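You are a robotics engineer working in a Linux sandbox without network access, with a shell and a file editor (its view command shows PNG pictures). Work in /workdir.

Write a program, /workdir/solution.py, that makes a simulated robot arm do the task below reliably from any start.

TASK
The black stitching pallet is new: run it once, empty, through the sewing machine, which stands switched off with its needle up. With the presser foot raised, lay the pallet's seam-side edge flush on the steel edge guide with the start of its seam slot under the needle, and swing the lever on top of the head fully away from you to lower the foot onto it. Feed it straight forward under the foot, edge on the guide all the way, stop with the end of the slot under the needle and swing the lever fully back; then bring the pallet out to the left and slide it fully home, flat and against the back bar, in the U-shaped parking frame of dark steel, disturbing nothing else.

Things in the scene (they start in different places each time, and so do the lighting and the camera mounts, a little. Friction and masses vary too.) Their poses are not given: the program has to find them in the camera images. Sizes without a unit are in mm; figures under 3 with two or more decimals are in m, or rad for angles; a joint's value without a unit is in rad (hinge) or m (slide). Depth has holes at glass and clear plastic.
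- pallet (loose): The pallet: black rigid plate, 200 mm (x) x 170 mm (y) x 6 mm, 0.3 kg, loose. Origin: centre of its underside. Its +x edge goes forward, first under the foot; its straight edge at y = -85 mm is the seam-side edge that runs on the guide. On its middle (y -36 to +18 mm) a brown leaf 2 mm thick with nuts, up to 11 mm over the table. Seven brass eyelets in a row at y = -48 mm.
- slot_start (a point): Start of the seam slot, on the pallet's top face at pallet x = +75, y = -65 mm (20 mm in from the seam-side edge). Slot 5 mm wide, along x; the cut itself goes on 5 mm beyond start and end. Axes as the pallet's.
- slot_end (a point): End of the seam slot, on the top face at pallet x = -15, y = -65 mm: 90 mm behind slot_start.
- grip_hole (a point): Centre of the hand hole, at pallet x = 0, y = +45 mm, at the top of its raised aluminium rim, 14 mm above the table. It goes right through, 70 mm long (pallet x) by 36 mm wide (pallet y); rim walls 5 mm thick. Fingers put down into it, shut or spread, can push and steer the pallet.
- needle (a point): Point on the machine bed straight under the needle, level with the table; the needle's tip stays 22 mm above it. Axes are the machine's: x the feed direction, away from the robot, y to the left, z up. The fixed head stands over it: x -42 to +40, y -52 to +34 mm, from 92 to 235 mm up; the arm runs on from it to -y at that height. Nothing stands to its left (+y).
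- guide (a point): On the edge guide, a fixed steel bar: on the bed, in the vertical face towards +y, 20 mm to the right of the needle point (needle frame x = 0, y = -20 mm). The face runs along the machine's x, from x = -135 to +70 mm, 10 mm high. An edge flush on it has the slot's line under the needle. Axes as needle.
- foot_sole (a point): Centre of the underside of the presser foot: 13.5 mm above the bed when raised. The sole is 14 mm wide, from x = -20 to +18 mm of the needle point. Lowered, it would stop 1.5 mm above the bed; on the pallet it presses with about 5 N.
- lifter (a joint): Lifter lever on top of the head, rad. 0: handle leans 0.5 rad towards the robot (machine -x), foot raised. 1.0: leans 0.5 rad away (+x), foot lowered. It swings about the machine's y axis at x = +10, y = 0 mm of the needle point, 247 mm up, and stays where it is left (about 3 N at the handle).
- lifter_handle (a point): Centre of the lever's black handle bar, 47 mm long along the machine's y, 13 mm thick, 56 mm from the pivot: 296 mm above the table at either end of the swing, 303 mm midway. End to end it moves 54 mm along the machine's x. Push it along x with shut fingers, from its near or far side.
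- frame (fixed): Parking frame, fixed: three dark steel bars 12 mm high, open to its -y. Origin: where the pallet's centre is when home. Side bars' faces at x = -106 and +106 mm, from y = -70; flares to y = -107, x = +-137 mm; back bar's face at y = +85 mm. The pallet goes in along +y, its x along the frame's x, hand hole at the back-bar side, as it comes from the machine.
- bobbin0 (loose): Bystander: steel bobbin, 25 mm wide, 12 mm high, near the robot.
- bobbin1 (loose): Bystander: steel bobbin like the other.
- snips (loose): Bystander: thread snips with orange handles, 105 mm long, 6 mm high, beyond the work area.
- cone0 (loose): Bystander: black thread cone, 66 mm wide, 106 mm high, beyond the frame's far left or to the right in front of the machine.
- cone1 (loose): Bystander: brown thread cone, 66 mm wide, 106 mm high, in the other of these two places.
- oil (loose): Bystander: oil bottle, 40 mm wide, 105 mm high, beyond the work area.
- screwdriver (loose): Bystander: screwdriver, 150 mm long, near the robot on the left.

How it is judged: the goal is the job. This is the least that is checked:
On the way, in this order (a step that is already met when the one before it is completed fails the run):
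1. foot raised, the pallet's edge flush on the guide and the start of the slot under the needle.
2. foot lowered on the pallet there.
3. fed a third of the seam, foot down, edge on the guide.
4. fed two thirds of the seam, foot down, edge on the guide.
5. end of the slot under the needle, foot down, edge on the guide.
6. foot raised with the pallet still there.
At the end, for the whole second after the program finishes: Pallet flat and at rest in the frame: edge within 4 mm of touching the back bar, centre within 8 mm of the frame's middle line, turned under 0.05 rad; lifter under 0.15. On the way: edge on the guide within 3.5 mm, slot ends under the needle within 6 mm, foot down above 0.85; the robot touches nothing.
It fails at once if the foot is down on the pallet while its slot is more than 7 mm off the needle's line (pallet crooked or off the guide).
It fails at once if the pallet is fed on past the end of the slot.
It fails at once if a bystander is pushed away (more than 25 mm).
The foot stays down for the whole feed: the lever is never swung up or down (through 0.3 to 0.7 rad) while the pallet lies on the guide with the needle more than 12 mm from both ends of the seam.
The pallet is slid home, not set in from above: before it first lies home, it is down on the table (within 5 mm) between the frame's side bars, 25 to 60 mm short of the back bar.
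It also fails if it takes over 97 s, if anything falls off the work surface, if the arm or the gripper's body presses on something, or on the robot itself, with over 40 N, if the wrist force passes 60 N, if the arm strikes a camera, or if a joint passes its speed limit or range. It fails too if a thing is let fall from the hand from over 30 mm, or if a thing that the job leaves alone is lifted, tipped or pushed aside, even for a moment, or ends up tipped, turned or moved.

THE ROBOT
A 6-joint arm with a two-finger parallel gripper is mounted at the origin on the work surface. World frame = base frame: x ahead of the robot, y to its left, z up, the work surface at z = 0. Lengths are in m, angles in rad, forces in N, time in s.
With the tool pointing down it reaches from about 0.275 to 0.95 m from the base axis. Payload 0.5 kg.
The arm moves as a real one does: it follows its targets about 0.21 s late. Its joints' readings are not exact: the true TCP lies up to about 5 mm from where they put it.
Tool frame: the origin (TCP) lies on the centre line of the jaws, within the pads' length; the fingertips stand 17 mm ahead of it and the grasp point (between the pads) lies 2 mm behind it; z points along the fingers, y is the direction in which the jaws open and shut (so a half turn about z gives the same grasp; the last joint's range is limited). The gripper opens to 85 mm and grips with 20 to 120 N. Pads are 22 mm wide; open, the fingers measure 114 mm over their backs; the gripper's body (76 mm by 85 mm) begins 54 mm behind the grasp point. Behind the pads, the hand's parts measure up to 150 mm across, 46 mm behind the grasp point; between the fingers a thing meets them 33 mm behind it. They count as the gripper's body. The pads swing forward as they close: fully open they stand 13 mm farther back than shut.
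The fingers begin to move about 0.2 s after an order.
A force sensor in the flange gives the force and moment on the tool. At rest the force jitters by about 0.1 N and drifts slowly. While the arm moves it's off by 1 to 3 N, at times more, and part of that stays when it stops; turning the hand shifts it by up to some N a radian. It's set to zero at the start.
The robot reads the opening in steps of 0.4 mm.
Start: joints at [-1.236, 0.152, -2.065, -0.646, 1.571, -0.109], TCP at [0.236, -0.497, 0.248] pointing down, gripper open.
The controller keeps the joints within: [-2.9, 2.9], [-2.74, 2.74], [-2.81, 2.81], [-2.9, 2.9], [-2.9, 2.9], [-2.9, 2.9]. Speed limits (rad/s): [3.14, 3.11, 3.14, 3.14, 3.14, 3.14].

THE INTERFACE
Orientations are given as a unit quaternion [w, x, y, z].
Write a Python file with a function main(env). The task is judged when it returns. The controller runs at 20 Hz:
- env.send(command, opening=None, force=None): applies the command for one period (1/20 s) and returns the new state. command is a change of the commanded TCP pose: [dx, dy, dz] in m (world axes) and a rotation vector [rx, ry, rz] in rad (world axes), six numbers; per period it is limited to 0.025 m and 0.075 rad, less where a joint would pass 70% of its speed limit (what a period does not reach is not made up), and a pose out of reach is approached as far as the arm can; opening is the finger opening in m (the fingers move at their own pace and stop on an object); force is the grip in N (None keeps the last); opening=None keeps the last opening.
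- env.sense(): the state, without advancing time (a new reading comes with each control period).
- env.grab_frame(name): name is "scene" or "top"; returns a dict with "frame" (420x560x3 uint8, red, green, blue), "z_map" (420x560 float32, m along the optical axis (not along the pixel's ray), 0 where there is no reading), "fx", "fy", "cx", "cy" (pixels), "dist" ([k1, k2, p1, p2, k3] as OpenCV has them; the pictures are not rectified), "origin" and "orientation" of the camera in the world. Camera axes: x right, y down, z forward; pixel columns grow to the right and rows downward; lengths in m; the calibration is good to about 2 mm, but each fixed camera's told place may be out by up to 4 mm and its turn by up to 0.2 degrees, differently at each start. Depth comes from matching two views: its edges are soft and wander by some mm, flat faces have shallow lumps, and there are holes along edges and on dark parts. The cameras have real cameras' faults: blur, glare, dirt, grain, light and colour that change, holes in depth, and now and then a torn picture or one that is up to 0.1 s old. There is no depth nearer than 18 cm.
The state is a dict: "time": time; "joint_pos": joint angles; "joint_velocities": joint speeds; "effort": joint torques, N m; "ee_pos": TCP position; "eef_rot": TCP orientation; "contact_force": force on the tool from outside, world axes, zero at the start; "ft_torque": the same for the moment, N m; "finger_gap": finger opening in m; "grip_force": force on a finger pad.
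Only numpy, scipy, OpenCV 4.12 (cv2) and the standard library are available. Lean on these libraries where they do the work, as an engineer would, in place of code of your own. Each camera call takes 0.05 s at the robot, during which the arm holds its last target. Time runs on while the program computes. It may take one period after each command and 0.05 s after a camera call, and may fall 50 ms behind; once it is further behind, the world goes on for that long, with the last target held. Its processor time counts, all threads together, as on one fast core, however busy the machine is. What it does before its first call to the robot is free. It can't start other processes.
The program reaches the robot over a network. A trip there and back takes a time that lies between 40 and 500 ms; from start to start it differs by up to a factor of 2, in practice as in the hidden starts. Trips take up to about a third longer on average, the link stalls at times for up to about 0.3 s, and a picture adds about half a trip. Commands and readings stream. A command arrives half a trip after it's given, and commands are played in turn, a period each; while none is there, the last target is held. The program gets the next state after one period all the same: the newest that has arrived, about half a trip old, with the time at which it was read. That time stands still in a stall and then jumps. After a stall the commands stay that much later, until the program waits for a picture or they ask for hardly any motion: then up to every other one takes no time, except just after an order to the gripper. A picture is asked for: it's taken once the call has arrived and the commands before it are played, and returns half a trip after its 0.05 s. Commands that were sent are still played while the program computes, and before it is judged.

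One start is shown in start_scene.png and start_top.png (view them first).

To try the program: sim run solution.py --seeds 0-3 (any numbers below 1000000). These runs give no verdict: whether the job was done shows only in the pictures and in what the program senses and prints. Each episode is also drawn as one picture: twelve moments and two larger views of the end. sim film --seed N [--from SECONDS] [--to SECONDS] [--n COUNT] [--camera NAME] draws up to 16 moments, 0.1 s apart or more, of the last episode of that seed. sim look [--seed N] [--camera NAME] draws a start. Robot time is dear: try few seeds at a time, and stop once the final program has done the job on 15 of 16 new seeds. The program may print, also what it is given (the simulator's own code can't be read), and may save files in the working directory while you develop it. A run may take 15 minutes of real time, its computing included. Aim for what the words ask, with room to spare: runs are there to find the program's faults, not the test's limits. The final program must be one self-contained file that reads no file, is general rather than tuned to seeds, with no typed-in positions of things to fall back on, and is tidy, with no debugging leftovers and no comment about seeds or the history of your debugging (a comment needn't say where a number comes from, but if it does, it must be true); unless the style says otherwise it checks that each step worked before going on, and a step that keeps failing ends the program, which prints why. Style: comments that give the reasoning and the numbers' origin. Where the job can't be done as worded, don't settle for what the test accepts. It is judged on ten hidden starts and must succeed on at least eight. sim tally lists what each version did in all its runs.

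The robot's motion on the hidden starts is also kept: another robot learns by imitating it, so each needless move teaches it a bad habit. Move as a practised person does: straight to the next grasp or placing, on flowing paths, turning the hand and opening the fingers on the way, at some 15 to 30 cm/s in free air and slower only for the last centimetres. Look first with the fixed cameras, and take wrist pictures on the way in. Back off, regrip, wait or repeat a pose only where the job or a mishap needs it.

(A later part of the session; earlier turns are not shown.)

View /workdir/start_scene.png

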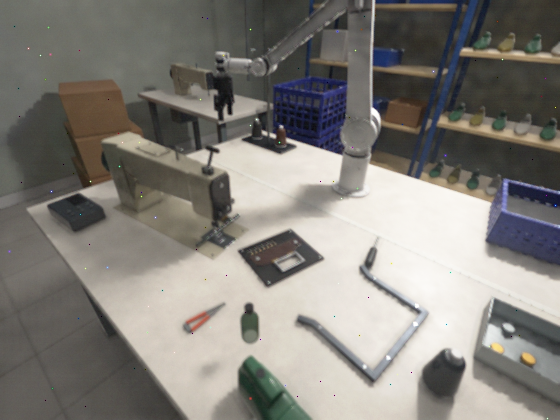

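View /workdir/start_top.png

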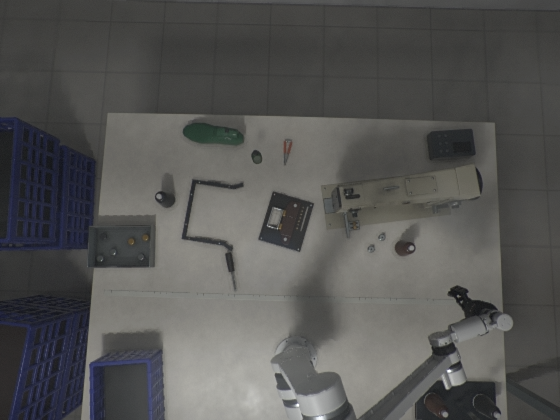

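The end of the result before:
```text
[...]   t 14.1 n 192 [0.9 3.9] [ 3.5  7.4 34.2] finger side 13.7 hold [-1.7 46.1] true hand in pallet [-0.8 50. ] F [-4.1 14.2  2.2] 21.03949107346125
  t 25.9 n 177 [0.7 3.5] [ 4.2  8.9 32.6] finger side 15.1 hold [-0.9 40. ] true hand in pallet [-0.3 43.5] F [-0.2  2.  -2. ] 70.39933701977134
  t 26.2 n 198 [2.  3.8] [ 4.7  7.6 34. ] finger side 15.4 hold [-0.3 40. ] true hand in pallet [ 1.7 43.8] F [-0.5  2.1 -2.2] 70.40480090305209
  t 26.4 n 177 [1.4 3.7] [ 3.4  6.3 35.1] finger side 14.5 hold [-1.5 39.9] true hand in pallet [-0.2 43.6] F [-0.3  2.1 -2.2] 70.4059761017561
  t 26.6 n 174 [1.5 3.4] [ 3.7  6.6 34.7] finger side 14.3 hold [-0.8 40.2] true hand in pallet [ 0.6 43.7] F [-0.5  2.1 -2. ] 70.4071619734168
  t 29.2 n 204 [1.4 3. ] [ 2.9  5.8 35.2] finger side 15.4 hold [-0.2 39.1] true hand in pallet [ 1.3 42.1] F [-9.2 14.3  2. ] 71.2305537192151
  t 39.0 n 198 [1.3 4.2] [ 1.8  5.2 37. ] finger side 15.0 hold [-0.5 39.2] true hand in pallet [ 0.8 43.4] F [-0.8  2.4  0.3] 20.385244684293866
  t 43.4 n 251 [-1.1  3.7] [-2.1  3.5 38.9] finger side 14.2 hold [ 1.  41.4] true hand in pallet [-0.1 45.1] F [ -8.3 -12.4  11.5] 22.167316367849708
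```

```bash
cd /workdir; cat > v10.py <<'E'
import pickle,sys,numpy as np
for name in sys.argv[1:]:
    log,*_=pickle.load(open(f"data/r_{name}.pkl",'rb'))
    segs=[];cur=[]
    for c,tr,s in log:
        if s["grip_force"]>15 and s["finger_gap"]>.042: cur.append((s["ee_pos"][2],s["contact_force"][2]))
        elif cur: segs.append(np.array(cur));cur=[]
    for g in (segs[0],segs[-1]): print(name,"lift"," ".join("%.1f"%v for v in (g[::4,0]-g[0,0])*1000),"\n      Fz  "," ".join("%.0f"%v for v in g[::4,1]))
E
python3 v10.py 60750 60016 60986 57525 62827
```

```text
60750 lift 0.0 0.2 0.6 0.7 3.3 2.1 1.0 0.7 0.4 0.3 0.1 0.0 -0.1 -0.1 
      Fz   -3 -2 -2 -2 -2 -2 -3 -3 -2 -2 -2 -2 1 0
60750 lift 0.0 -0.1 -0.1 -0.2 -0.2 -0.2 -0.1 -0.1 -0.1 -0.1 -0.1 -0.1 0.4 0.4 0.3 0.2 -0.0 -0.0 -0.1 -0.1 -0.1 -0.2 -0.3 -0.4 -0.4 
      Fz   -2 0 -1 7 7 6 8 5 5 5 6 4 -2 -3 -3 -2 -2 -1 -1 -2 -1 0 8 17 17
60016 lift 0.0 0.5 0.9 1.2 1.3 1.3 1.6 2.9 1.1 0.4 0.1 -0.1 -0.1 
      Fz   -0 -2 -2 -3 -1 -1 -2 -2 -2 -3 -2 6 6
60016 lift 0.0 -0.1 -0.0 -0.2 -0.2 -0.1 -0.1 -0.1 -0.1 -0.0 0.7 0.6 0.5 0.3 0.2 0.1 -0.0 -0.0 -0.1 -0.3 -0.4 -0.4 
      Fz   -3 0 -2 7 6 5 6 6 6 -3 -1 -2 -1 0 -1 -3 -2 -2 -1 7 14 14
60986 lift 0.0 0.3 0.4 2.7 2.3 1.0 0.6 0.3 0.2 0.0 -0.1 -0.2 -0.2 
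      Fz   -0 -2 -1 -3 -1 -2 -2 -1 -2 -2 -2 3 5
60986 lift 0.0 -0.1 0.1 -0.2 -0.2 -0.2 -0.2 -0.2 -0.2 -0.2 -0.1 1.2 0.7 0.5 0.4 0.3 0.1 0.0 -0.1 -0.2 -0.2 -0.3 -0.3 
      Fz   -1 -0 -1 7 5 5 7 7 4 5 3 -3 -2 -2 -3 -2 -2 -2 -1 -1 -1 10 10
57525 lift 0.0 0.1 0.6 0.9 0.8 0.7 0.7 1.4 2.0 0.6 0.2 -0.1 -0.1 
      Fz   -3 -2 -2 -3 -3 -2 -2 -2 -2 -3 -2 0 1
57525 lift 0.0 -0.2 0.1 -0.3 -0.3 -0.2 -0.2 -0.2 -0.2 0.8 0.8 0.5 0.2 0.1 0.0 -0.1 -0.1 -0.2 -0.2 -0.3 -0.5 -0.5 
      Fz   -2 -1 -2 4 4 3 4 4 1 -1 -3 -3 -3 -3 -2 -2 -2 -2 -3 1 9 8
62827 lift 0.0 -0.1 0.1 2.2 3.1 2.7 2.8 1.5 0.6 0.3 0.1 -0.2 -0.2 
      Fz   -1 -0 -0 -2 -2 -2 -1 -2 -1 -1 -2 2 2
62827 lift 0.0 -0.1 0.0 -0.2 -0.2 -0.2 -0.1 -0.1 -0.1 -0.1 -0.1 0.5 0.9 0.5 0.5 0.4 0.2 0.2 0.0 0.0 -0.1 -0.3 -0.3 -0.3 
      Fz   -1 0 -1 5 4 6 5 6 5 6 5 -1 -1 -1 -1 -1 -1 -2 -2 -2 -2 6 11 11
```

```bash
cd /workdir; python3 - <<'E'
s=open("solution.py").read()
def between(a,b,new):
    global s
    assert s.count(a)==1,(a,s.count(a)); i=s.index(a); j=s.index(b,i); s=s[:i]+new+s[j:]
s=s.replace('''    def find_bystanders(''','''    def hand_offset(self, points, hand):
        """How far the hand is seen from where the arm reads it, as (x, y) along and across the jaws.
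        The gripper's base is a cylinder of 38 mm radius from 120 to 150 mm above the TCP (measured)."""
        reading, radius = hand[[0, 1, 3]], 38 * MM
        xy = to_local(reading, points[np.abs(points[..., 2] - hand[2] - 135 * MM) < 14 * MM][:, :2])
        facing = to_local(reading, self.origin[:2])
        # Use only the side that faces the camera: the depth smears at the outline.
        xy = xy[(np.abs(np.linalg.norm(xy, axis=1) - radius) < 12 * MM)
                & (xy @ facing / np.linalg.norm(facing) > 20 * MM)]
        if len(xy) < 30:
            return np.zeros(2)      # not seen well enough to do better than the arm's reading
        return least_squares(lambda centre: np.linalg.norm(xy - centre, axis=1) - radius,
                             np.zeros(2), loss="soft_l1", f_scale=MM).x

    def find_bystanders(''')
between("        # The arm's TCP reading in the frame of the pallet","        self.grip_z = None",'''        self.offset = np.zeros(2)       # the hand as the camera sees it, less the arm's reading
        self.hold = HOLE        # the arm's reading in the frame of the pallet as the camera sees it
''')
s=s.replace('''"""Find the held pallet anew, starting from where the hand says it is."""''','''"""Find the held pallet anew, starting from where the hand says it is.  Returns the view."""''')
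s=s.replace("        self.hold = hold\n","        self.hold = hold\n        return points\n")
between("        hole = approach[-1][0][[0, 1, 3]]","        raise JobError(\"cannot get the fingers",'''        hole = approach[-1][0]
        for _ in range(TRIES):
            felt = self.grip_z is not None
            table_z, doubt = (self.grip_z, 1.5 * MM) if felt else (TABLE_Z, ARM_ERROR)
            above = at_height(hole, table_z + RIM_HEIGHT + doubt)
            arm.move(approach + [(above, FREE_SPEED, 0)], end_speed=RIM_TOUCH, opening=ENTRY_GAP)
            unloaded = arm.force[2]
            if felt:
                arm.touch(down, RIM_HEIGHT + doubt, RIM_TOUCH)
            elif not arm.touch(down, RIM_HEIGHT, RIM_TOUCH, catch_up=False):
                arm.touch(down, 2 * doubt + 2 * MM, TABLE_TOUCH)
            reached = arm.pose[2]
            if reached < table_z + RIM_HEIGHT / 2 and arm.spread(force, unloaded):
                self.grip_z, self.hold = reached, HOLE - self.offset
                points = self.see_pallet()
                # Along the jaws the fingers have centred the pallet, so there it shows the offset best.
                self.offset = np.array([-self.hold[0], self.camera.hand_offset(points, arm.pose)[1]])
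                return
            # The 22 mm fingers have only 7 mm to spare on each side.  Lift them off the rim, see
            # where hand and pallet really are, and aim again.
            self.report("the fingers missed the hand hole")
            arm.opening = ENTRY_GAP
            arm.move([(at_height(arm.target, above[2] + 5 * MM), SLIDE_SPEED, 0)])
            points = self.camera.look(shots=3)
            self.pallet = self.camera.fit(points, PALLET, self.pallet, self.fixtures)
            self.offset = self.camera.hand_offset(points, arm.pose)
            hole = hand_pose(self.pallet, HOLE - self.offset, arm.target[2])
            approach = [(hole, SLIDE_SPEED, 3 * MM)]
''')
between("RIM_Z, TABLE_Z =","ARM_ERROR",'''TABLE_Z = 16.5 * MM         # TCP height at which the tips meet the table
RIM_HEIGHT = 14 * MM        # given
''')
s=s.replace("(All measured, like the two heights below.)","(Measured, like the next three figures.)")
s=s.replace("+ self.relaxed_hold, LEVER_Z)","+ HOLE - self.offset, LEVER_Z)")
between("            # The spread fingers centred the pallet, so","\n        behind =","            return hand_pose(machine, (x, y) - self.offset, LEVER_Z)\n")
s=s.replace('''    @property
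    def pose(self):
''','''    @property
    def pose(self):
        self.state = self.env.sense()
''').replace("        self.arm.state = self.arm.env.sense()\n","")
s=s.replace("        self.state = env.sense()\n","        self.state = env.sense()\n")
open("solution.py","w").write(s)
from ed import edit
edit(('''    def pose(self):
        self.state = self.env.sense()
        jaws = Rotation.from_quat(self.state["eef_rot"], scalar_first=True).apply([0, -1, 0])
        return np.append(self.state["ee_pos"], np.arctan2(jaws[1], jaws[0]))
''','''    def pose(self):
        jaws = Rotation.from_quat(self.state["eef_rot"], scalar_first=True).apply([0, -1, 0])
        return np.append(self.state["ee_pos"], np.arctan2(jaws[1], jaws[0]))
'''),
('''        self.state = env.sense()
        self.target = self.pose''','''        self.target = self.pose'''),
('''    @property
    def pose(self):''','''    @property
    def state(self):
        return self.env.sense()

    @property
    def pose(self):'''),
("        self.state = self.env.send(","        self.env.send("))
E
grep -n "relaxed\|RIM_Z" solution.py
(cat solution.py | sed 's/above = hand_pose(self.pallet, HOLE, 0.14)/above = hand_pose(self.pallet, HOLE + (0, 0.007), 0.14)/'; cat wrap.py) > dev_miss.py; sim run dev_miss.py --seeds 4 | tee out.txt;  python3 v9.py $(grep saved out.txt | awk '{print $2}'); python3 evl.py $(grep saved out.txt | awk '{print $2}')|head -4; sed -n '/^class Arm/,$p' solution.py
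```

```text
seed 4: ran (41.87 s, 0.34 s of it while the program computed)
  peaks (forces smoothed over 0.04 s; joint_speed as a share of its limit): {'wrist_N': 21.19, 'joint_speed': 0.27}
  printed:
      0.8 s  pallet [ 0.5125  0.0323 -0.21  ] machine [ 0.6286 -0.1721 -0.1316] frame [ 0.5637  0.3416 -0.0062]   hold [ 0. 45.]
      5.8 s  the fingers missed the hand hole   hold [ 0. 45.]
     13.1 s  seam start: off by +1.4 mm in x, -0.5 mm in y, -0.011 rad   hold [-1.4 40.7]
     17.0 s  lever away: pushed to -1.1 mm of its expected stop   hold [-1.4 40.7]
     24.7 s  seam end: off by -1.5 mm in x, -1.3 mm in y, +0.011 rad   hold [-0.1 40.4]
     29.1 s  lever back: pushed to +2.1 mm of its expected stop   hold [-0.1 40.4]
     38.8 s  parked: off by -1.2 mm in x, -0.3 mm in y, +0.011 rad   hold [ 0.6 42.3]
    Done: the pallet has been through the machine and is parked.
    saved 62859
seed 4 drawn, picture: /workdir/pics/film_16_4.png
1 run
62859
  t 6.3 n 202 [-1.   3.1] [-0.1  4.2 36.8] finger side 11.8 hold [ 0.  51.5] true hand in pallet [-1.  54.5] F [-0.6  1.7 -0.5] 0.0
  t 6.5 n 204 [-0.5  2.9] [-0.2  3.3 37.5] finger side 12.7 hold [ 1.2 51.6] true hand in pallet [ 0.7 54.5] F [-0.5  2.4 -0.9] 0.0
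  t 6.6 n 150 [-0.1  3.6] [ 2.1  6.2 35.1] finger side 9.8 hold [ 1.7 52.4] true hand in pallet [ 1.6 56. ] F [-0.2  2.5  0. ] 0.0
  t 10.8 n 204 [-0.6  3.6] [ 1.2  5.7 35.6] finger side 12.6 hold [-0.8 42.2] true hand in pallet [-1.4 45.8] F [1.  2.6 0.8] 21.063252008752897
  t 13.1 n 183 [1.1 3.6] [ 3.9  7.1 34.2] finger side 15.3 hold [-1.4 40.5] true hand in pallet [-0.2 44.1] F [-3.7 13.   0.8] 21.14229591214098
  t 22.1 n 170 [1.5 4.2] [ 3.1  6.5 35.5] finger side 15.2 hold [-0.8 41. ] true hand in pallet [ 0.7 45.2] F [-1.8  4.6 -2. ] 70.38706735242158
  t 24.7 n 192 [1.9 2.3] [ 3.5  5.6 34.8] finger side 15.0 hold [ 0.2 40.3] true hand in pallet [ 2.  42.6] F [-9.2 14.5  1.4] 71.24134527985007
  t 34.3 n 172 [1.4 4. ] [ 2.4  6.1 35.9] finger side 15.2 hold [-1.6 40.4] true hand in pallet [-0.2 44.4] F [-0.2  1.6 -0.2] 20.398915379773825
  t 38.7 n 297 [-1.7  3.8] [-4.9  3.  40.9] finger side 15.2 hold [ 0.3 42.1] true hand in pallet [-1.4 45.9] F [ -3.7 -10.8  12.6] 22.114412316586822
62859
   lever away depth [ 1.3 -0.  -8.2] scene colour [ 1.5 -0.5 -5.4] top colour [ 1.9  1.5 -7.8] handle 1
   lever back depth [-1.1 -1.   2.4] scene colour [-1.  -1.  -8.7] top colour [ -1.2   0.1 -11.6] handle -1
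   end depth [-1.6 -0.5  6.7] scene colour [-0.3 -0.6 -0.1] top colour [-6.5  9.2  7.1] handle -1
class Arm:
    """Smooth moves and guarded touches with the hand pointing down."""

    def __init__(self, env):
        self.env = env
        self.target = self.pose
        self.forces = deque([self.state["contact_force"]], maxlen=5)
        self.opening, self.grip_force = None, LIGHT_GRIP
        # While the pallet is held: the vertical force read just before it was gripped, and the
        # height correction that keeps it down on the table.
        self.unloaded, self.z_trim = None, 0.0

    @property
    def state(self):
        return self.env.sense()

    @property
    def pose(self):
        jaws = Rotation.from_quat(self.state["eef_rot"], scalar_first=True).apply([0, -1, 0])
        return np.append(self.state["ee_pos"], np.arctan2(jaws[1], jaws[0]))

    @property
    def force(self):
        return np.median(self.forces, axis=0)

    def send(self, pose):
        change = pose - self.target
        if self.unloaded is not None:
            # The arm's height wanders by a mm or two, enough to lift the pallet or to grind it
            # in.  Yield slowly (the loop has 0.3 s of lag) towards 2 N of pressure.
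            step = 0.15 * MM * PERIOD * (self.force[2] - self.unloaded - 2)
            trim = np.clip(self.z_trim + step, -3 * MM, 4 * MM)
            change[2] += trim - self.z_trim
            self.z_trim = trim
        self.env.send([*change[:3], 0, 0, change[3]], opening=self.opening, force=self.grip_force)
        self.target = np.array(pose)
        self.forces.append(self.state["contact_force"])

    def wait(self, done, timeout):
        for _ in range(round(timeout / PERIOD)):
            if done():
                return True
            self.send(self.target)
        return done()

    def move(self, legs, end_speed=0.0, opening=None):
        """Flow through legs of (pose, speed, corner radius).  An end speed leads into a touch.
        An opening is ordered halfway, when the fingers are clear of what they have left."""
        poses, speeds, steps = rounded_path(self.target, legs)
        if len(steps) < 2:
            return self.send(poses[-1])
        speeds[0], speeds[-1] = 0.0, end_speed
        for i, step in enumerate(steps):
            speeds[i + 1] = min(speeds[i + 1], np.sqrt(speeds[i] ** 2 + 2 * ACCELERATION * step))
        for i, step in reversed(list(enumerate(steps))):
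            speeds[i] = min(speeds[i], np.sqrt(speeds[i + 1] ** 2 + 2 * ACCELERATION * step))
        times = np.append(0, np.cumsum(2 * steps / (speeds[:-1] + speeds[1:])))
        before = self.force
        for t in np.linspace(0, times[-1], int(np.ceil(times[-1] / PERIOD)) + 1)[1:]:
            if opening is not None and t > times[-1] / 2:
                self.opening = opening
            self.send(np.array([np.interp(t, times, column) for column in poses.T]))
            if np.linalg.norm(self.state["contact_force"] - before) > 40:
                self.send(self.pose)
                raise JobError("the hand ran into something")

    def touch(self, direction, distance, speed, catch_up=True):
        """Creep along a direction for at most a distance; True if something pushed back."""
        start, before, heading = self.target, self.force, np.append(direction, 0)
        gone, idle, last_time = 0.0, 0, None
        while idle < 30:
            lead = (self.target - self.pose) @ heading
            # 4.5 N is more than the sensor wanders at this pace.
            if (before - self.state["contact_force"]) @ direction > 4.5:
                # The target runs ahead of the arm: take it back at once, or the force keeps growing.
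                self.send(self.target - lead * heading)
                return True
            if gone >= distance and (lead < 2 * MM or not catch_up):
                break
            # Joint friction and lag explain this much lead.  With more, or with no fresh reading,
            # the link has stalled or the arm is still catching up: do not run further ahead.
            if gone < distance and lead < 3 * MM + 0.22 * speed and self.state["time"] != last_time:
                gone, idle = min(gone + speed * PERIOD, distance), 0
            else:
                idle += 1
            last_time = self.state["time"]
            self.send(start + gone * heading)
        return False

    def settle(self):
        """Wait out the arm's lag, until it has all but stopped."""
        self.wait(lambda: False, 0.3)
        self.wait(lambda: np.abs(self.state["joint_velocities"]).max() < 0.015, 0.7)

    def spread(self, force, unloaded):
        """Spread the fingers in the hole; True if their thick parts stop on its end walls."""
        self.opening = HELD_GAP + 20 * MM
        self.wait(lambda: self.state["grip_force"] > LIGHT_GRIP / 2 and self.state["finger_gap"] > HELD_GAP - 2 * MM, 1.2)
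        if abs(self.state["finger_gap"] - HELD_GAP) > 3 * MM:
            return False
        # Tighten only now: a firm grip that is too shallow would squeeze the pallet out.
        self.grip_force, self.unloaded = force, unloaded
        self.send(self.target)
        return True

    def release(self):
        """Let go.  The target goes to where the arm is, so that it does not spring on when freed."""
        self.target[2] += self.z_trim
        self.unloaded, self.z_trim, self.opening = None, 0.0, ENTRY_GAP
        self.send(self.pose)
        if not self.wait(lambda: self.state["finger_gap"] < HELD_GAP - MM, 1.5):
            raise JobError("the fingers do not let go of the pallet")
        self.grip_force = LIGHT_GRIP


def at_height(pose, z):
    return np.array([pose[0], pose[1], z, pose[3]])


# ---------------------------------------------------------------- the job

class Job:
    def __init__(self, env):
        self.camera = Camera(env)
        points = self.camera.look(shots=3)
        self.pallet = self.camera.find(points, PALLET, "pallet")
        self.frame = self.camera.find(points, FRAME, "parking frame")
        self.machine = self.camera.find_machine(points)
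        self.bystanders = self.camera.find_bystanders(points, self.pallet, self.machine, self.frame)
        self.fixtures = placed(GUIDE, self.machine) + placed(FRAME, self.frame)
        self.arm = Arm(env)
        self.offset = np.zeros(2)       # the hand as the camera sees it, less the arm's reading
        self.hold = HOLE        # the arm's reading in the frame of the pallet as the camera sees it
        self.grip_z = None      # TCP reading with the tips on the table, once that has been felt
        self.lever = -1         # the side to which the handle should lean now

    def run(self):
        # Coming down from 140 mm keeps the fingertips above the 106 mm cones on the way.
        above = hand_pose(self.pallet, HOLE, 0.14)
        self.grip([(above, FREE_SPEED, 0.08)], LIGHT_GRIP)
        self.lay_on_guide()
        self.grip(self.swing_lever(+1), FIRM_GRIP)
        self.feed()
        self.grip(self.swing_lever(-1), LIGHT_GRIP)
        self.park()

    def report(self, text):
        print(f"{self.arm.state['time']:5.1f} s  {text}")

    def holding(self, pose, centre):
        """The hand pose that puts the pallet's centre at a point of a frame, square to that frame."""
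        return hand_pose(pose, centre + self.hold, self.arm.target[2])

    def see_pallet(self, shots=1):
        """Find the held pallet anew, starting from where the hand says it is.  Returns the view."""
        points = self.camera.look(shots)
        x, y, _, yaw = self.arm.pose
        expected = np.append((x, y) - turn(yaw) @ self.hold, yaw)
        self.pallet = self.camera.fit(points, PALLET, expected, self.fixtures)
        # The fingers square the pallet better than the picture can tell its turn.
        hold = to_local(np.append(self.pallet[:2], yaw), (x, y))
        wrong_lever = handle_side(points, self.machine) == -self.lever
        if shots == 1 and (wrong_lever or np.linalg.norm(hold - self.hold) > 4.5 * MM):
            return self.see_pallet(shots=3)     # a surprise may be a torn picture
        if wrong_lever:
            raise JobError("the lever is not where it should be")
        self.hold = hold
        return points

    def lies_at(self, name, pose, centre, tolerance):
        """Check with the camera that the pallet's centre is at a point of a frame, square to it."""
        self.see_pallet()
        error, skew = to_local(pose, self.pallet[:2]) - centre, self.pallet[2] - pose[2]
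        self.report(f"{name}: off by {error[0] / MM:+.1f} mm in x, {error[1] / MM:+.1f} mm in y, {skew:+.3f} rad")
        # With the pallet partly hidden its turn reads up to 0.025 rad out (measured).
        return (np.abs(error) < tolerance).all() and abs(skew) < 0.045

    def grip(self, approach, force):
        """Follow legs that end over the hand hole, put the fingers down into it and spread them."""
        arm, down = self.arm, np.array([0, 0, -1.0])
        hole = approach[-1][0]
        for _ in range(TRIES):
            felt = self.grip_z is not None
            table_z, doubt = (self.grip_z, 1.5 * MM) if felt else (TABLE_Z, ARM_ERROR)
            above = at_height(hole, table_z + RIM_HEIGHT + doubt)
            arm.move(approach + [(above, FREE_SPEED, 0)], end_speed=RIM_TOUCH, opening=ENTRY_GAP)
            unloaded = arm.force[2]
            if felt:
                arm.touch(down, RIM_HEIGHT + doubt, RIM_TOUCH)
            elif not arm.touch(down, RIM_HEIGHT, RIM_TOUCH, catch_up=False):
                arm.touch(down, 2 * doubt + 2 * MM, TABLE_TOUCH)
            reached = arm.pose[2]
            if reached < table_z + RIM_HEIGHT / 2 and arm.spread(force, unloaded):
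                self.grip_z, self.hold = reached, HOLE - self.offset
                points = self.see_pallet()
                # Along the jaws the fingers have centred the pallet, so there it shows the offset best.
                self.offset = np.array([-self.hold[0], self.camera.hand_offset(points, arm.pose)[1]])
                return
            # The 22 mm fingers have only 7 mm to spare on each side.  Lift them off the rim, see
            # where hand and pallet really are, and aim again.
            self.report("the fingers missed the hand hole")
            arm.opening = ENTRY_GAP
            arm.move([(at_height(arm.target, above[2] + 5 * MM), SLIDE_SPEED, 0)])
            points = self.camera.look(shots=3)
            self.pallet = self.camera.fit(points, PALLET, self.pallet, self.fixtures)
            self.offset = self.camera.hand_offset(points, arm.pose)
            hole = hand_pose(self.pallet, HOLE - self.offset, arm.target[2])
            approach = [(hole, SLIDE_SPEED, 3 * MM)]
        raise JobError("cannot get the fingers into the hand hole")

    def slide_to_stop(self, name, pose, centre, push, tolerance, approach):
        """Slide the pallet to a point of a frame, the last of the way along that frame's y
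        (push = +1 or -1) until its edge meets a bar."""
        arm, inward = self.arm, axis(pose, 0, push)
        for _ in range(TRIES):
            # The camera places the pallet to about 2 mm; feel for the bar from 4 mm short.
            short = self.holding(pose, centre - (0, push * 4 * MM))
            arm.move(approach + [(short, SLIDE_SPEED / 2, 0)], end_speed=BAR_TOUCH)
            touched = arm.touch(inward, 14 * MM, BAR_TOUCH)
            if self.lies_at(name, pose, centre, tolerance) and touched:
                return
            approach = [(self.holding(pose, centre - (0, push * 8 * MM)), SLIDE_SPEED / 2, 2 * MM)]
        raise JobError(f"cannot bring the pallet to its place ({name})")

    def lay_on_guide(self):
        # Square up 30 mm out, so that the edge and not a corner meets the guide.
        squared = self.holding(self.machine, SEAM_START + (0, 30 * MM))
        self.slide_to_stop("seam start", self.machine, SEAM_START, -1, 3 * MM, [(squared, SLIDE_SPEED, 20 * MM)])

    def swing_lever(self, side):
        """Leave the pallet and push the handle to its far (+1) or near (-1) stop.  Returns the legs
        that lead back over the hand hole."""
        arm, machine = self.arm, self.machine
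        over_hole = hand_pose(machine, to_local(machine, self.pallet[:2]) + HOLE - self.offset, LEVER_Z)
        self.grip_z = arm.pose[2]
        arm.release()

        def over_head(x, y=0.0):
            return hand_pose(machine, (x, y) - self.offset, LEVER_Z)

        behind = PIVOT_X - side * (HANDLE_THROW + PUSH_REACH + 20 * MM)
        stop = PIVOT_X + side * (HANDLE_THROW - PUSH_REACH)
        push = axis(machine, side, 0)
        # Rise beside the head.  With a 95 mm bend the tips are 35 mm above it before they cross its edge.
        beside, bend = SEAM_START[1] + HOLE[1], 95 * MM
        arm.move([(at_height(arm.target, CLEAR_Z), FREE_SPEED, 25 * MM),
                  (over_head(behind, beside), FREE_SPEED, bend),
                  (over_head(behind), FREE_SPEED, 15 * MM),
                  (over_head(stop - side * 3 * MM), LEVER_SPEED, 0)], end_speed=LEVER_TOUCH, opening=0.0)
        earlier = np.inf
        for _ in range(TRIES):
            touched = arm.touch(push, 16 * MM, LEVER_TOUCH)
            beyond = (arm.pose - over_head(stop))[:3] @ push
            self.report(f"lever {'away' if side > 0 else 'back'}: pushed to {beyond / MM:+.1f} mm of its expected stop")
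            # Resistance that comes early is the stop only if it comes at the same place again.
            if touched and (beyond > -3.5 * MM or (abs(beyond - earlier) < MM and beyond > -7 * MM)):
                break
            earlier = beyond
            arm.move([(arm.target - np.append(push, 0) * 5 * MM, LEVER_SPEED, 0)])
            arm.settle()
        else:
            raise JobError("the lever does not swing to its stop")
        self.lever = side
        return [(over_head(stop - side * 15 * MM), FREE_SPEED, 10 * MM), (over_hole, FREE_SPEED, bend)]

    def feed(self):
        arm = self.arm
        # Aiming 1 mm into the guide keeps the edge on it.  The foot's drag twists even the firm grip by
        # up to 0.02 rad (measured), which would swing the rear of the edge off the guide, so the hand
        # turns as much the other way.  The drag also bends the fingers back by about 1 mm.
        lean, twist, bend = np.array([0, -1 * MM]), np.array([0, 0, 0, 0.02]), np.array([1 * MM, 0])
        arm.move([(self.holding(self.machine, SEAM_START + lean + (8 * MM, 0)) + twist, FEED_SPEED, 4 * MM),
                  (self.holding(self.machine, SEAM_END + lean + bend) + twist, FEED_SPEED, 0)])
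        # With much friction the arm stops a few mm short; the picture tells what is left to feed.
        for _ in range(TRIES):
            arm.settle()
            if self.lies_at("seam end", self.machine, SEAM_END, 2.5 * MM):
                return
            short = SEAM_END - to_local(self.machine, self.pallet[:2])
            arm.move([(arm.target + np.append(axis(self.machine, *short), 0), BAR_TOUCH, 0)])
        raise JobError("cannot stop with the end of the slot under the needle")

    def clearances(self, legs, min_height=0.0):
        """Distance from the pallet to the nearest bystander, at intervals along these legs."""
        things, gaps = self.bystanders[self.bystanders[:, 2] > min_height, :2], []
        for x, y, _, yaw in rounded_path(self.arm.target, legs)[0][::15]:
            offsets = np.abs(to_local(np.array([x, y, yaw]), things) + self.hold) - PALLET_HALF
            gaps.append(np.linalg.norm(np.maximum(offsets, 0), axis=1).min(initial=np.inf))
        return np.array(gaps)

    def park(self):
        arm = self.arm
        # Lined up with its leading edge (85 mm) 15 mm outside the flares (107 mm).
        mouth = self.holding(self.frame, np.array([0, -207 * MM]))
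        # Leave the guide before turning, or a corner would dig into it.
        off_guide = arm.target + np.append(axis(self.machine, -8 * MM, 25 * MM), 0)

        def route(bow):
            middle = (off_guide + mouth) / 2 + np.append(axis(self.machine, bow, 0), 0)
            return [(off_guide, SLIDE_SPEED, 20 * MM), (middle, SLIDE_SPEED, 60 * MM), (mouth, SLIDE_SPEED, 35 * MM)]

        # The last 40 mm of the snips' points are too thin to show in the depth, so ask for 55 mm of
        # room: take the straightest route that has it, or else the one that lacks least.
        routes = [route(bow * MM) for bow in (0, -15, -30, -45, 15, 30)]
        legs = min(routes, key=lambda legs: np.sum(np.maximum(55 * MM - self.clearances(legs), 0) ** 2))
        # Something only a few mm high may be a lump in the depth: worth a detour, but not a stop.
        if self.clearances(legs, min_height=7 * MM).min() == 0:
            raise JobError("a bystander blocks the way to the parking frame")
        inside = (self.holding(self.frame, np.array([0, -30 * MM])), SLIDE_SPEED, 0)
        self.slide_to_stop("parked", self.frame, np.zeros(2), +1, np.array([6, 3]) * MM, legs + [inside])
        arm.release()
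        arm.move([(at_height(arm.target, CLEAR_Z + 20 * MM), FREE_SPEED, 0)])
        arm.wait(lambda: arm.pose[2] > CLEAR_Z, 1.0)


def main(env):
    try:
        Job(env).run()
    except JobError as error:
        print(f"Stopped: {error}.")
    else:
        print("Done: the pallet has been through the machine and is parked.")
```

```bash
cd /workdir; python3 - <<'E'
from ed import edit
edit(('''        shot = env.grab_frame("scene")
''','''        shots = [env.grab_frame("scene") for _ in range(3)]
        shot, depth = shots[0], self._depth(shots)
'''),
('''shot["z_map"].shape''','depth.shape'),
('''        self._level(self._points(shot["z_map"]))
''','''        self._level(self._points(depth))
        self.first_view = self._points(depth)

    @staticmethod
    def _depth(shots):
        """The median of three shots is proof against a torn one."""
        return np.median([shot["z_map"] for shot in shots], axis=0)
'''),
('''        """World points; the median of three shots is proof against a torn one."""
        return self._points(np.median([self.env.grab_frame("scene")["z_map"] for _ in range(shots)], axis=0))''',
'''        return self._points(self._depth([self.env.grab_frame("scene") for _ in range(shots)]))'''),
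('''        points = self.camera.look(shots=3)
        self.pallet = self.camera.find(''','''        points = self.camera.first_view
        self.pallet = self.camera.find('''),
("    steps = np.linalg.norm(np.diff(points, axis=0), axis=1)\n","    steps = np.linalg.norm(np.diff(points, axis=0), axis=1) + 1e-9\n"),
('''        before = self.force
        for t in''','''        for t in'''),
('''            self.send(np.array([np.interp(t, times, column) for column in poses.T]))
            if np.linalg.norm(self.state["contact_force"] - before) > 40:
''','''            pose = np.array([np.interp(t, times, column) for column in poses.T])
            heading = (pose - self.target)[:3]
            self.send(pose)
            # The feed, the heaviest part of the job, resists with under 20 N (measured).
            if -self.state["contact_force"] @ heading > 35 * np.linalg.norm(heading):
'''),
('''        self.wait(lambda: self.state["grip_force"] > LIGHT_GRIP / 2 and self.state["finger_gap"] > HELD_GAP - 2 * MM, 1.2)
''','''        self.wait(lambda: self.state["grip_force"] > LIGHT_GRIP / 2
                  and self.state["finger_gap"] > HELD_GAP - 2 * MM, 1.2)
'''),
('''self.machine, SEAM_END, 2.5 * MM):
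                return
            short = SEAM_END - to_local(self.machine, self.pallet[:2])
            arm.move([(arm.target + np.append(axis(self.machine, *short), 0), BAR_TOUCH, 0)])''',
'''self.machine, SEAM_END, np.array([2.5, 3]) * MM):
                return
            along, across = SEAM_END - to_local(self.machine, self.pallet[:2])
            rest = axis(self.machine, along, min(across, 0))        # never away from the guide
            arm.move([(arm.target + np.append(rest, 0), BAR_TOUCH, 0)])'''),
("the tips are 35 mm above it before they cross its edge.","the tips cross its edge over 40 mm above it."),
("# spreading then draws the tips 1.5 mm back up.  (Measured, like the next three figures.)","# spreading then draws the tips about 1.5 mm back up.  (All measured.)"),
("# the 70 mm hole less two fingers","# the 70 mm hole less two fingers (measured)"),
("# TCP height at which the tips meet the table","# TCP height at which the tips meet the table (measured)"),
("""hand hole, which
centres it and squares it to the hand.  A picture then tells where it sits on the hand, so
that the camera's and the arm's own offsets drop out of the moves that follow.  Guide, lever
stops and back bar are met by feel.""","""hand hole, which
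centres it on the hand.  A picture then tells where it sits on the hand, so that the camera's
and the arm's own offsets drop out of the moves that follow.  Table, guide, lever stops and
back bar are met by feel."""),
("        # The fingers square the pallet better than the picture can tell its turn.","        # The pallet was gripped square, and this partly hidden view tells its turn only roughly."))
E
cat > v11.py <<'E'
import pickle,glob,numpy as np,types
S=types.ModuleType("S"); exec(open("solution.py").read().replace("        if score < 0.6:","        print(round(score,2),end=' ')\n        if score < 0.6:"),S.__dict__)
class Env:
    def __init__(s,fr): s.fr=fr;s.i=0
    def grab_frame(s,n): s.i+=1; return s.fr[s.i%len(s.fr)]
    def sense(s): return dict(ee_pos=np.array([.236,-.497,.248]),eef_rot=np.array([0,.8454,-.5341,0]),contact_force=np.zeros(3),time=0)
for p in sorted(glob.glob("data/g*")):
    j=S.Job(Env([f for n,f in pickle.load(open(p,'rb')) if n=="scene"])); print(j.machine.round(4))
a=np.array([.5,0,.02,0]); print(np.isfinite(S.rounded_path(a,[(a+[0,.008,0,0],.1,.002),(a+[0,.004,0,0],.1,0)])[1]).all())
E
python3 v11.py; awk 'length>120' solution.py; sed -n 1,105p solution.py; sim run solution.py --seeds 100-103
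```

```text
0.91 0.91 [ 0.5752 -0.1867  0.033 ]
0.91 0.91 [ 0.6099 -0.1833 -0.0832]
0.9 0.91 [ 0.6    -0.153   0.1511]
0.91 0.9 [ 0.6073 -0.1874 -0.1484]
True
"""Run the stitching pallet through the sewing machine, then park it in its frame.

Pallet, machine and frame are found in the scene camera's depth map, which does not change
with the lighting.  The pallet is held by spreading the fingers along its hand hole, which
centres it on the hand.  A picture then tells where it sits on the hand, so that the camera's
and the arm's own offsets drop out of the moves that follow.  Table, guide, lever stops and
back bar are met by feel.

Units are m, rad, N and s.  A thing's pose is (x, y, yaw) on the table.  The hand always
points down; its pose is (x, y, z, yaw), where yaw is the direction in which the jaws open.
"Given" marks figures from the task's description, "measured" those from trial runs.
"""
from collections import deque

import cv2
import numpy as np
from scipy import ndimage
from scipy.optimize import least_squares
from scipy.spatial.transform import Rotation

MM = 1e-3
PERIOD = 0.05
TRIES = 3


class JobError(Exception):
    """A step failed for good; the message says why."""


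# ---------------------------------------------------------------- shapes

def block(x0, x1, y0, y1, height):
    """A block on the table, from mm to (centre x, centre y, turn, half x, half y, height)."""
    return np.array([(x0 + x1) / 2, (y0 + y1) / 2, 0, (x1 - x0) / 2, (y1 - y0) / 2, height]) * MM


def slanted_bar(x0, y0, x1, y1, width, height):
    """The same for a bar whose centre line joins two points."""
    return np.array([(x0 + x1) / 2 * MM, (y0 + y1) / 2 * MM, np.arctan2(y1 - y0, x1 - x0),
                     np.hypot(x1 - x0, y1 - y0) / 2 * MM, width / 2 * MM, height * MM])


# Given sizes; the leaf's length, the bars' widths and the flares' lines are measured.
PALLET = [
    block(-100, 100, -85, -67.5, 6), block(-100, -20, -67.5, -62.5, 6),    # plate, round the slot
    block(80, 100, -67.5, -62.5, 6), block(-100, 100, -62.5, 27, 6),
    block(-100, -35, 27, 63, 6), block(35, 100, 27, 63, 6),                # and round the hole
    block(-100, 100, 63, 85, 6),
    block(-75, 75, -36, 18, 8),                                            # leaf
    block(-40, 40, 22, 27, 14), block(-40, 40, 63, 68, 14),                # rim
    block(-40, -35, 27, 63, 14), block(35, 40, 27, 63, 14)]
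FRAME = [
    block(-120, 120, 85, 99, 12), block(-120, -106, -70, 85, 12), block(106, 120, -70, 85, 12),
    slanted_bar(-113, -70, -132, -106, 14, 12), slanted_bar(113, -70, 132, -106, 14, 12)]
GUIDE = [block(-135, 70, -32, -20, 10)]

PALLET_HALF = np.array([100, 85]) * MM
HOLE = np.array([0, 45]) * MM
# The pallet's centre in the machine's frame when slot_start (75, -65) or slot_end (-15, -65)
# is under the needle.
SEAM_START = np.array([-75, 65]) * MM
SEAM_END = np.array([15, 65]) * MM

# Head faces are given.  The far side of the machine's arm tapers: x = a + b * y (measured).
HEAD_FAR, HEAD_LEFT = 40 * MM, 34 * MM
ARM_SIDE = (34.5 * MM, -0.031)

# The handle is 56 mm from a pivot at x = 10 mm and leans 0.5 rad either way (given).
PIVOT_X = 10 * MM
HANDLE_THROW = 56 * MM * np.sin(0.5)
# TCP to handle centre while pushing: half the 13 mm bar plus a finger's 13 mm (measured).
PUSH_REACH = 19.5 * MM
# Puts the fingertips (17 mm below the TCP) 10 mm under the handle's centre at the ends of its
# swing, and some 30 mm above the pivot.
LEVER_Z = 303 * MM

# The last 8 mm of a finger is thin, with a step above it, so the fingers hold the 14 mm rim
# well only with their tips almost on the table.  They are put down until they touch it;
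# spreading then draws the tips about 1.5 mm back up.  (All measured.)
ENTRY_GAP = 30 * MM         # leaves 7 mm at each end of the hole
HELD_GAP = 44 * MM          # the 70 mm hole less two fingers (measured)
TABLE_Z = 16.5 * MM         # TCP height at which the tips meet the table (measured)
RIM_HEIGHT = 14 * MM        # given
ARM_ERROR = 5 * MM          # how far the arm's readings may be out (given)
CLEAR_Z = 70 * MM           # height to which the hand rises straight out of the hole
# A light grip lets a bar turn the pallet flush with itself.  The foot's drag, 110 mm to the side
# of the hand, twists the pallet in that grip, but not in one of 50 N or more (measured).
LIGHT_GRIP, FIRM_GRIP = 20, 70

FREE_SPEED, SLIDE_SPEED, LEVER_SPEED, FEED_SPEED = 0.28, 0.18, 0.08, 0.05
# An order takes about 0.3 s to act, while force builds at 3 N/mm sideways, 8 N/mm at the lever
# and 16 N/mm downwards (measured).  These speeds keep a touch well under the wrist's 60 N.
BAR_TOUCH, LEVER_TOUCH, RIM_TOUCH, TABLE_TOUCH = 0.015, 0.009, 0.010, 0.005
ACCELERATION = 0.5


def turn(angle):
    c, s = np.cos(angle), np.sin(angle)
    return np.array([[c, -s], [s, c]])


def to_world(pose, xy):
    return np.asarray(xy) @ turn(pose[2]).T + pose[:2]


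seed 100: ran (40.17 s, 0.71 s of it while the program computed)
  peaks (forces smoothed over 0.04 s; joint_speed as a share of its limit): {'wrist_N': 25.45, 'joint_speed': 0.24}
  printed:
     10.8 s  seam start: off by -2.8 mm in x, -1.0 mm in y, -0.014 rad
     15.2 s  lever away: pushed to +3.3 mm of its expected stop
     22.8 s  seam end: off by -4.5 mm in x, -0.9 mm in y, -0.011 rad
     23.8 s  seam end: off by +0.8 mm in x, -1.0 mm in y, +0.005 rad
     28.1 s  lever back: pushed to -0.3 mm of its expected stop
     37.1 s  parked: off by -0.0 mm in x, -0.0 mm in y, -0.004 rad
    Done: the pallet has been through the machine and is parked.
seed 101: ran (38.25 s, 0.71 s of it while the program computed)
  peaks (forces smoothed over 0.04 s; joint_speed as a share of its limit): {'wrist_N': 19.29, 'joint_speed': 0.26}
  printed:
     10.9 s  seam start: off by +2.6 mm in x, +0.0 mm in y, -0.005 rad
     14.7 s  lever away: pushed to -1.1 mm of its expected stop
     22.1 s  seam end: off by -0.6 mm in x, -2.6 mm in y, -0.015 rad
     26.3 s  lever back: pushed to +0.6 mm of its expected stop
     35.5 s  parked: off by -2.9 mm in x, +0.1 mm in y, -0.004 rad
    Done: the pallet has been through the machine and is parked.
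seed 102: ran (38.28 s, 0.62 s of it while the program computed)
  peaks (forces smoothed over 0.04 s; joint_speed as a share of its limit): {'wrist_N': 29.02, 'joint_speed': 0.26}
  printed:
     10.6 s  seam start: off by -0.1 mm in x, -0.4 mm in y, +0.005 rad
     14.9 s  lever away: pushed to +0.3 mm of its expected stop
     22.4 s  seam end: off by -0.5 mm in x, -1.2 mm in y, +0.004 rad
     26.7 s  lever back: pushed to +1.5 mm of its expected stop
     35.6 s  parked: off by -3.2 mm in x, -0.4 mm in y, -0.002 rad
    Done: the pallet has been through the machine and is parked.
seed 103: ran (38.79 s, 0.52 s of it while the program computed)
  peaks (forces smoothed over 0.04 s; joint_speed as a share of its limit): {'wrist_N': 23.53, 'joint_speed': 0.26}
  printed:
     10.7 s  seam start: off by +1.4 mm in x, +0.2 mm in y, +0.010 rad
     14.8 s  lever away: pushed to +0.2 mm of its expected stop
     22.4 s  seam end: off by -1.7 mm in x, -0.0 mm in y, +0.002 rad
     26.5 s  lever back: pushed to -0.3 mm of its expected stop
     36.0 s  parked: off by -4.2 mm in x, +0.3 mm in y, -0.008 rad
    Done: the pallet has been through the machine and is parked.
seed 100 drawn, picture: /workdir/pics/film_20_100.png
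seed 101 drawn, picture: /workdir/pics/film_20_101.png
seed 102 drawn, picture: /workdir/pics/film_20_102.png
seed 103 drawn, picture: /workdir/pics/film_20_103.png
4 run
```

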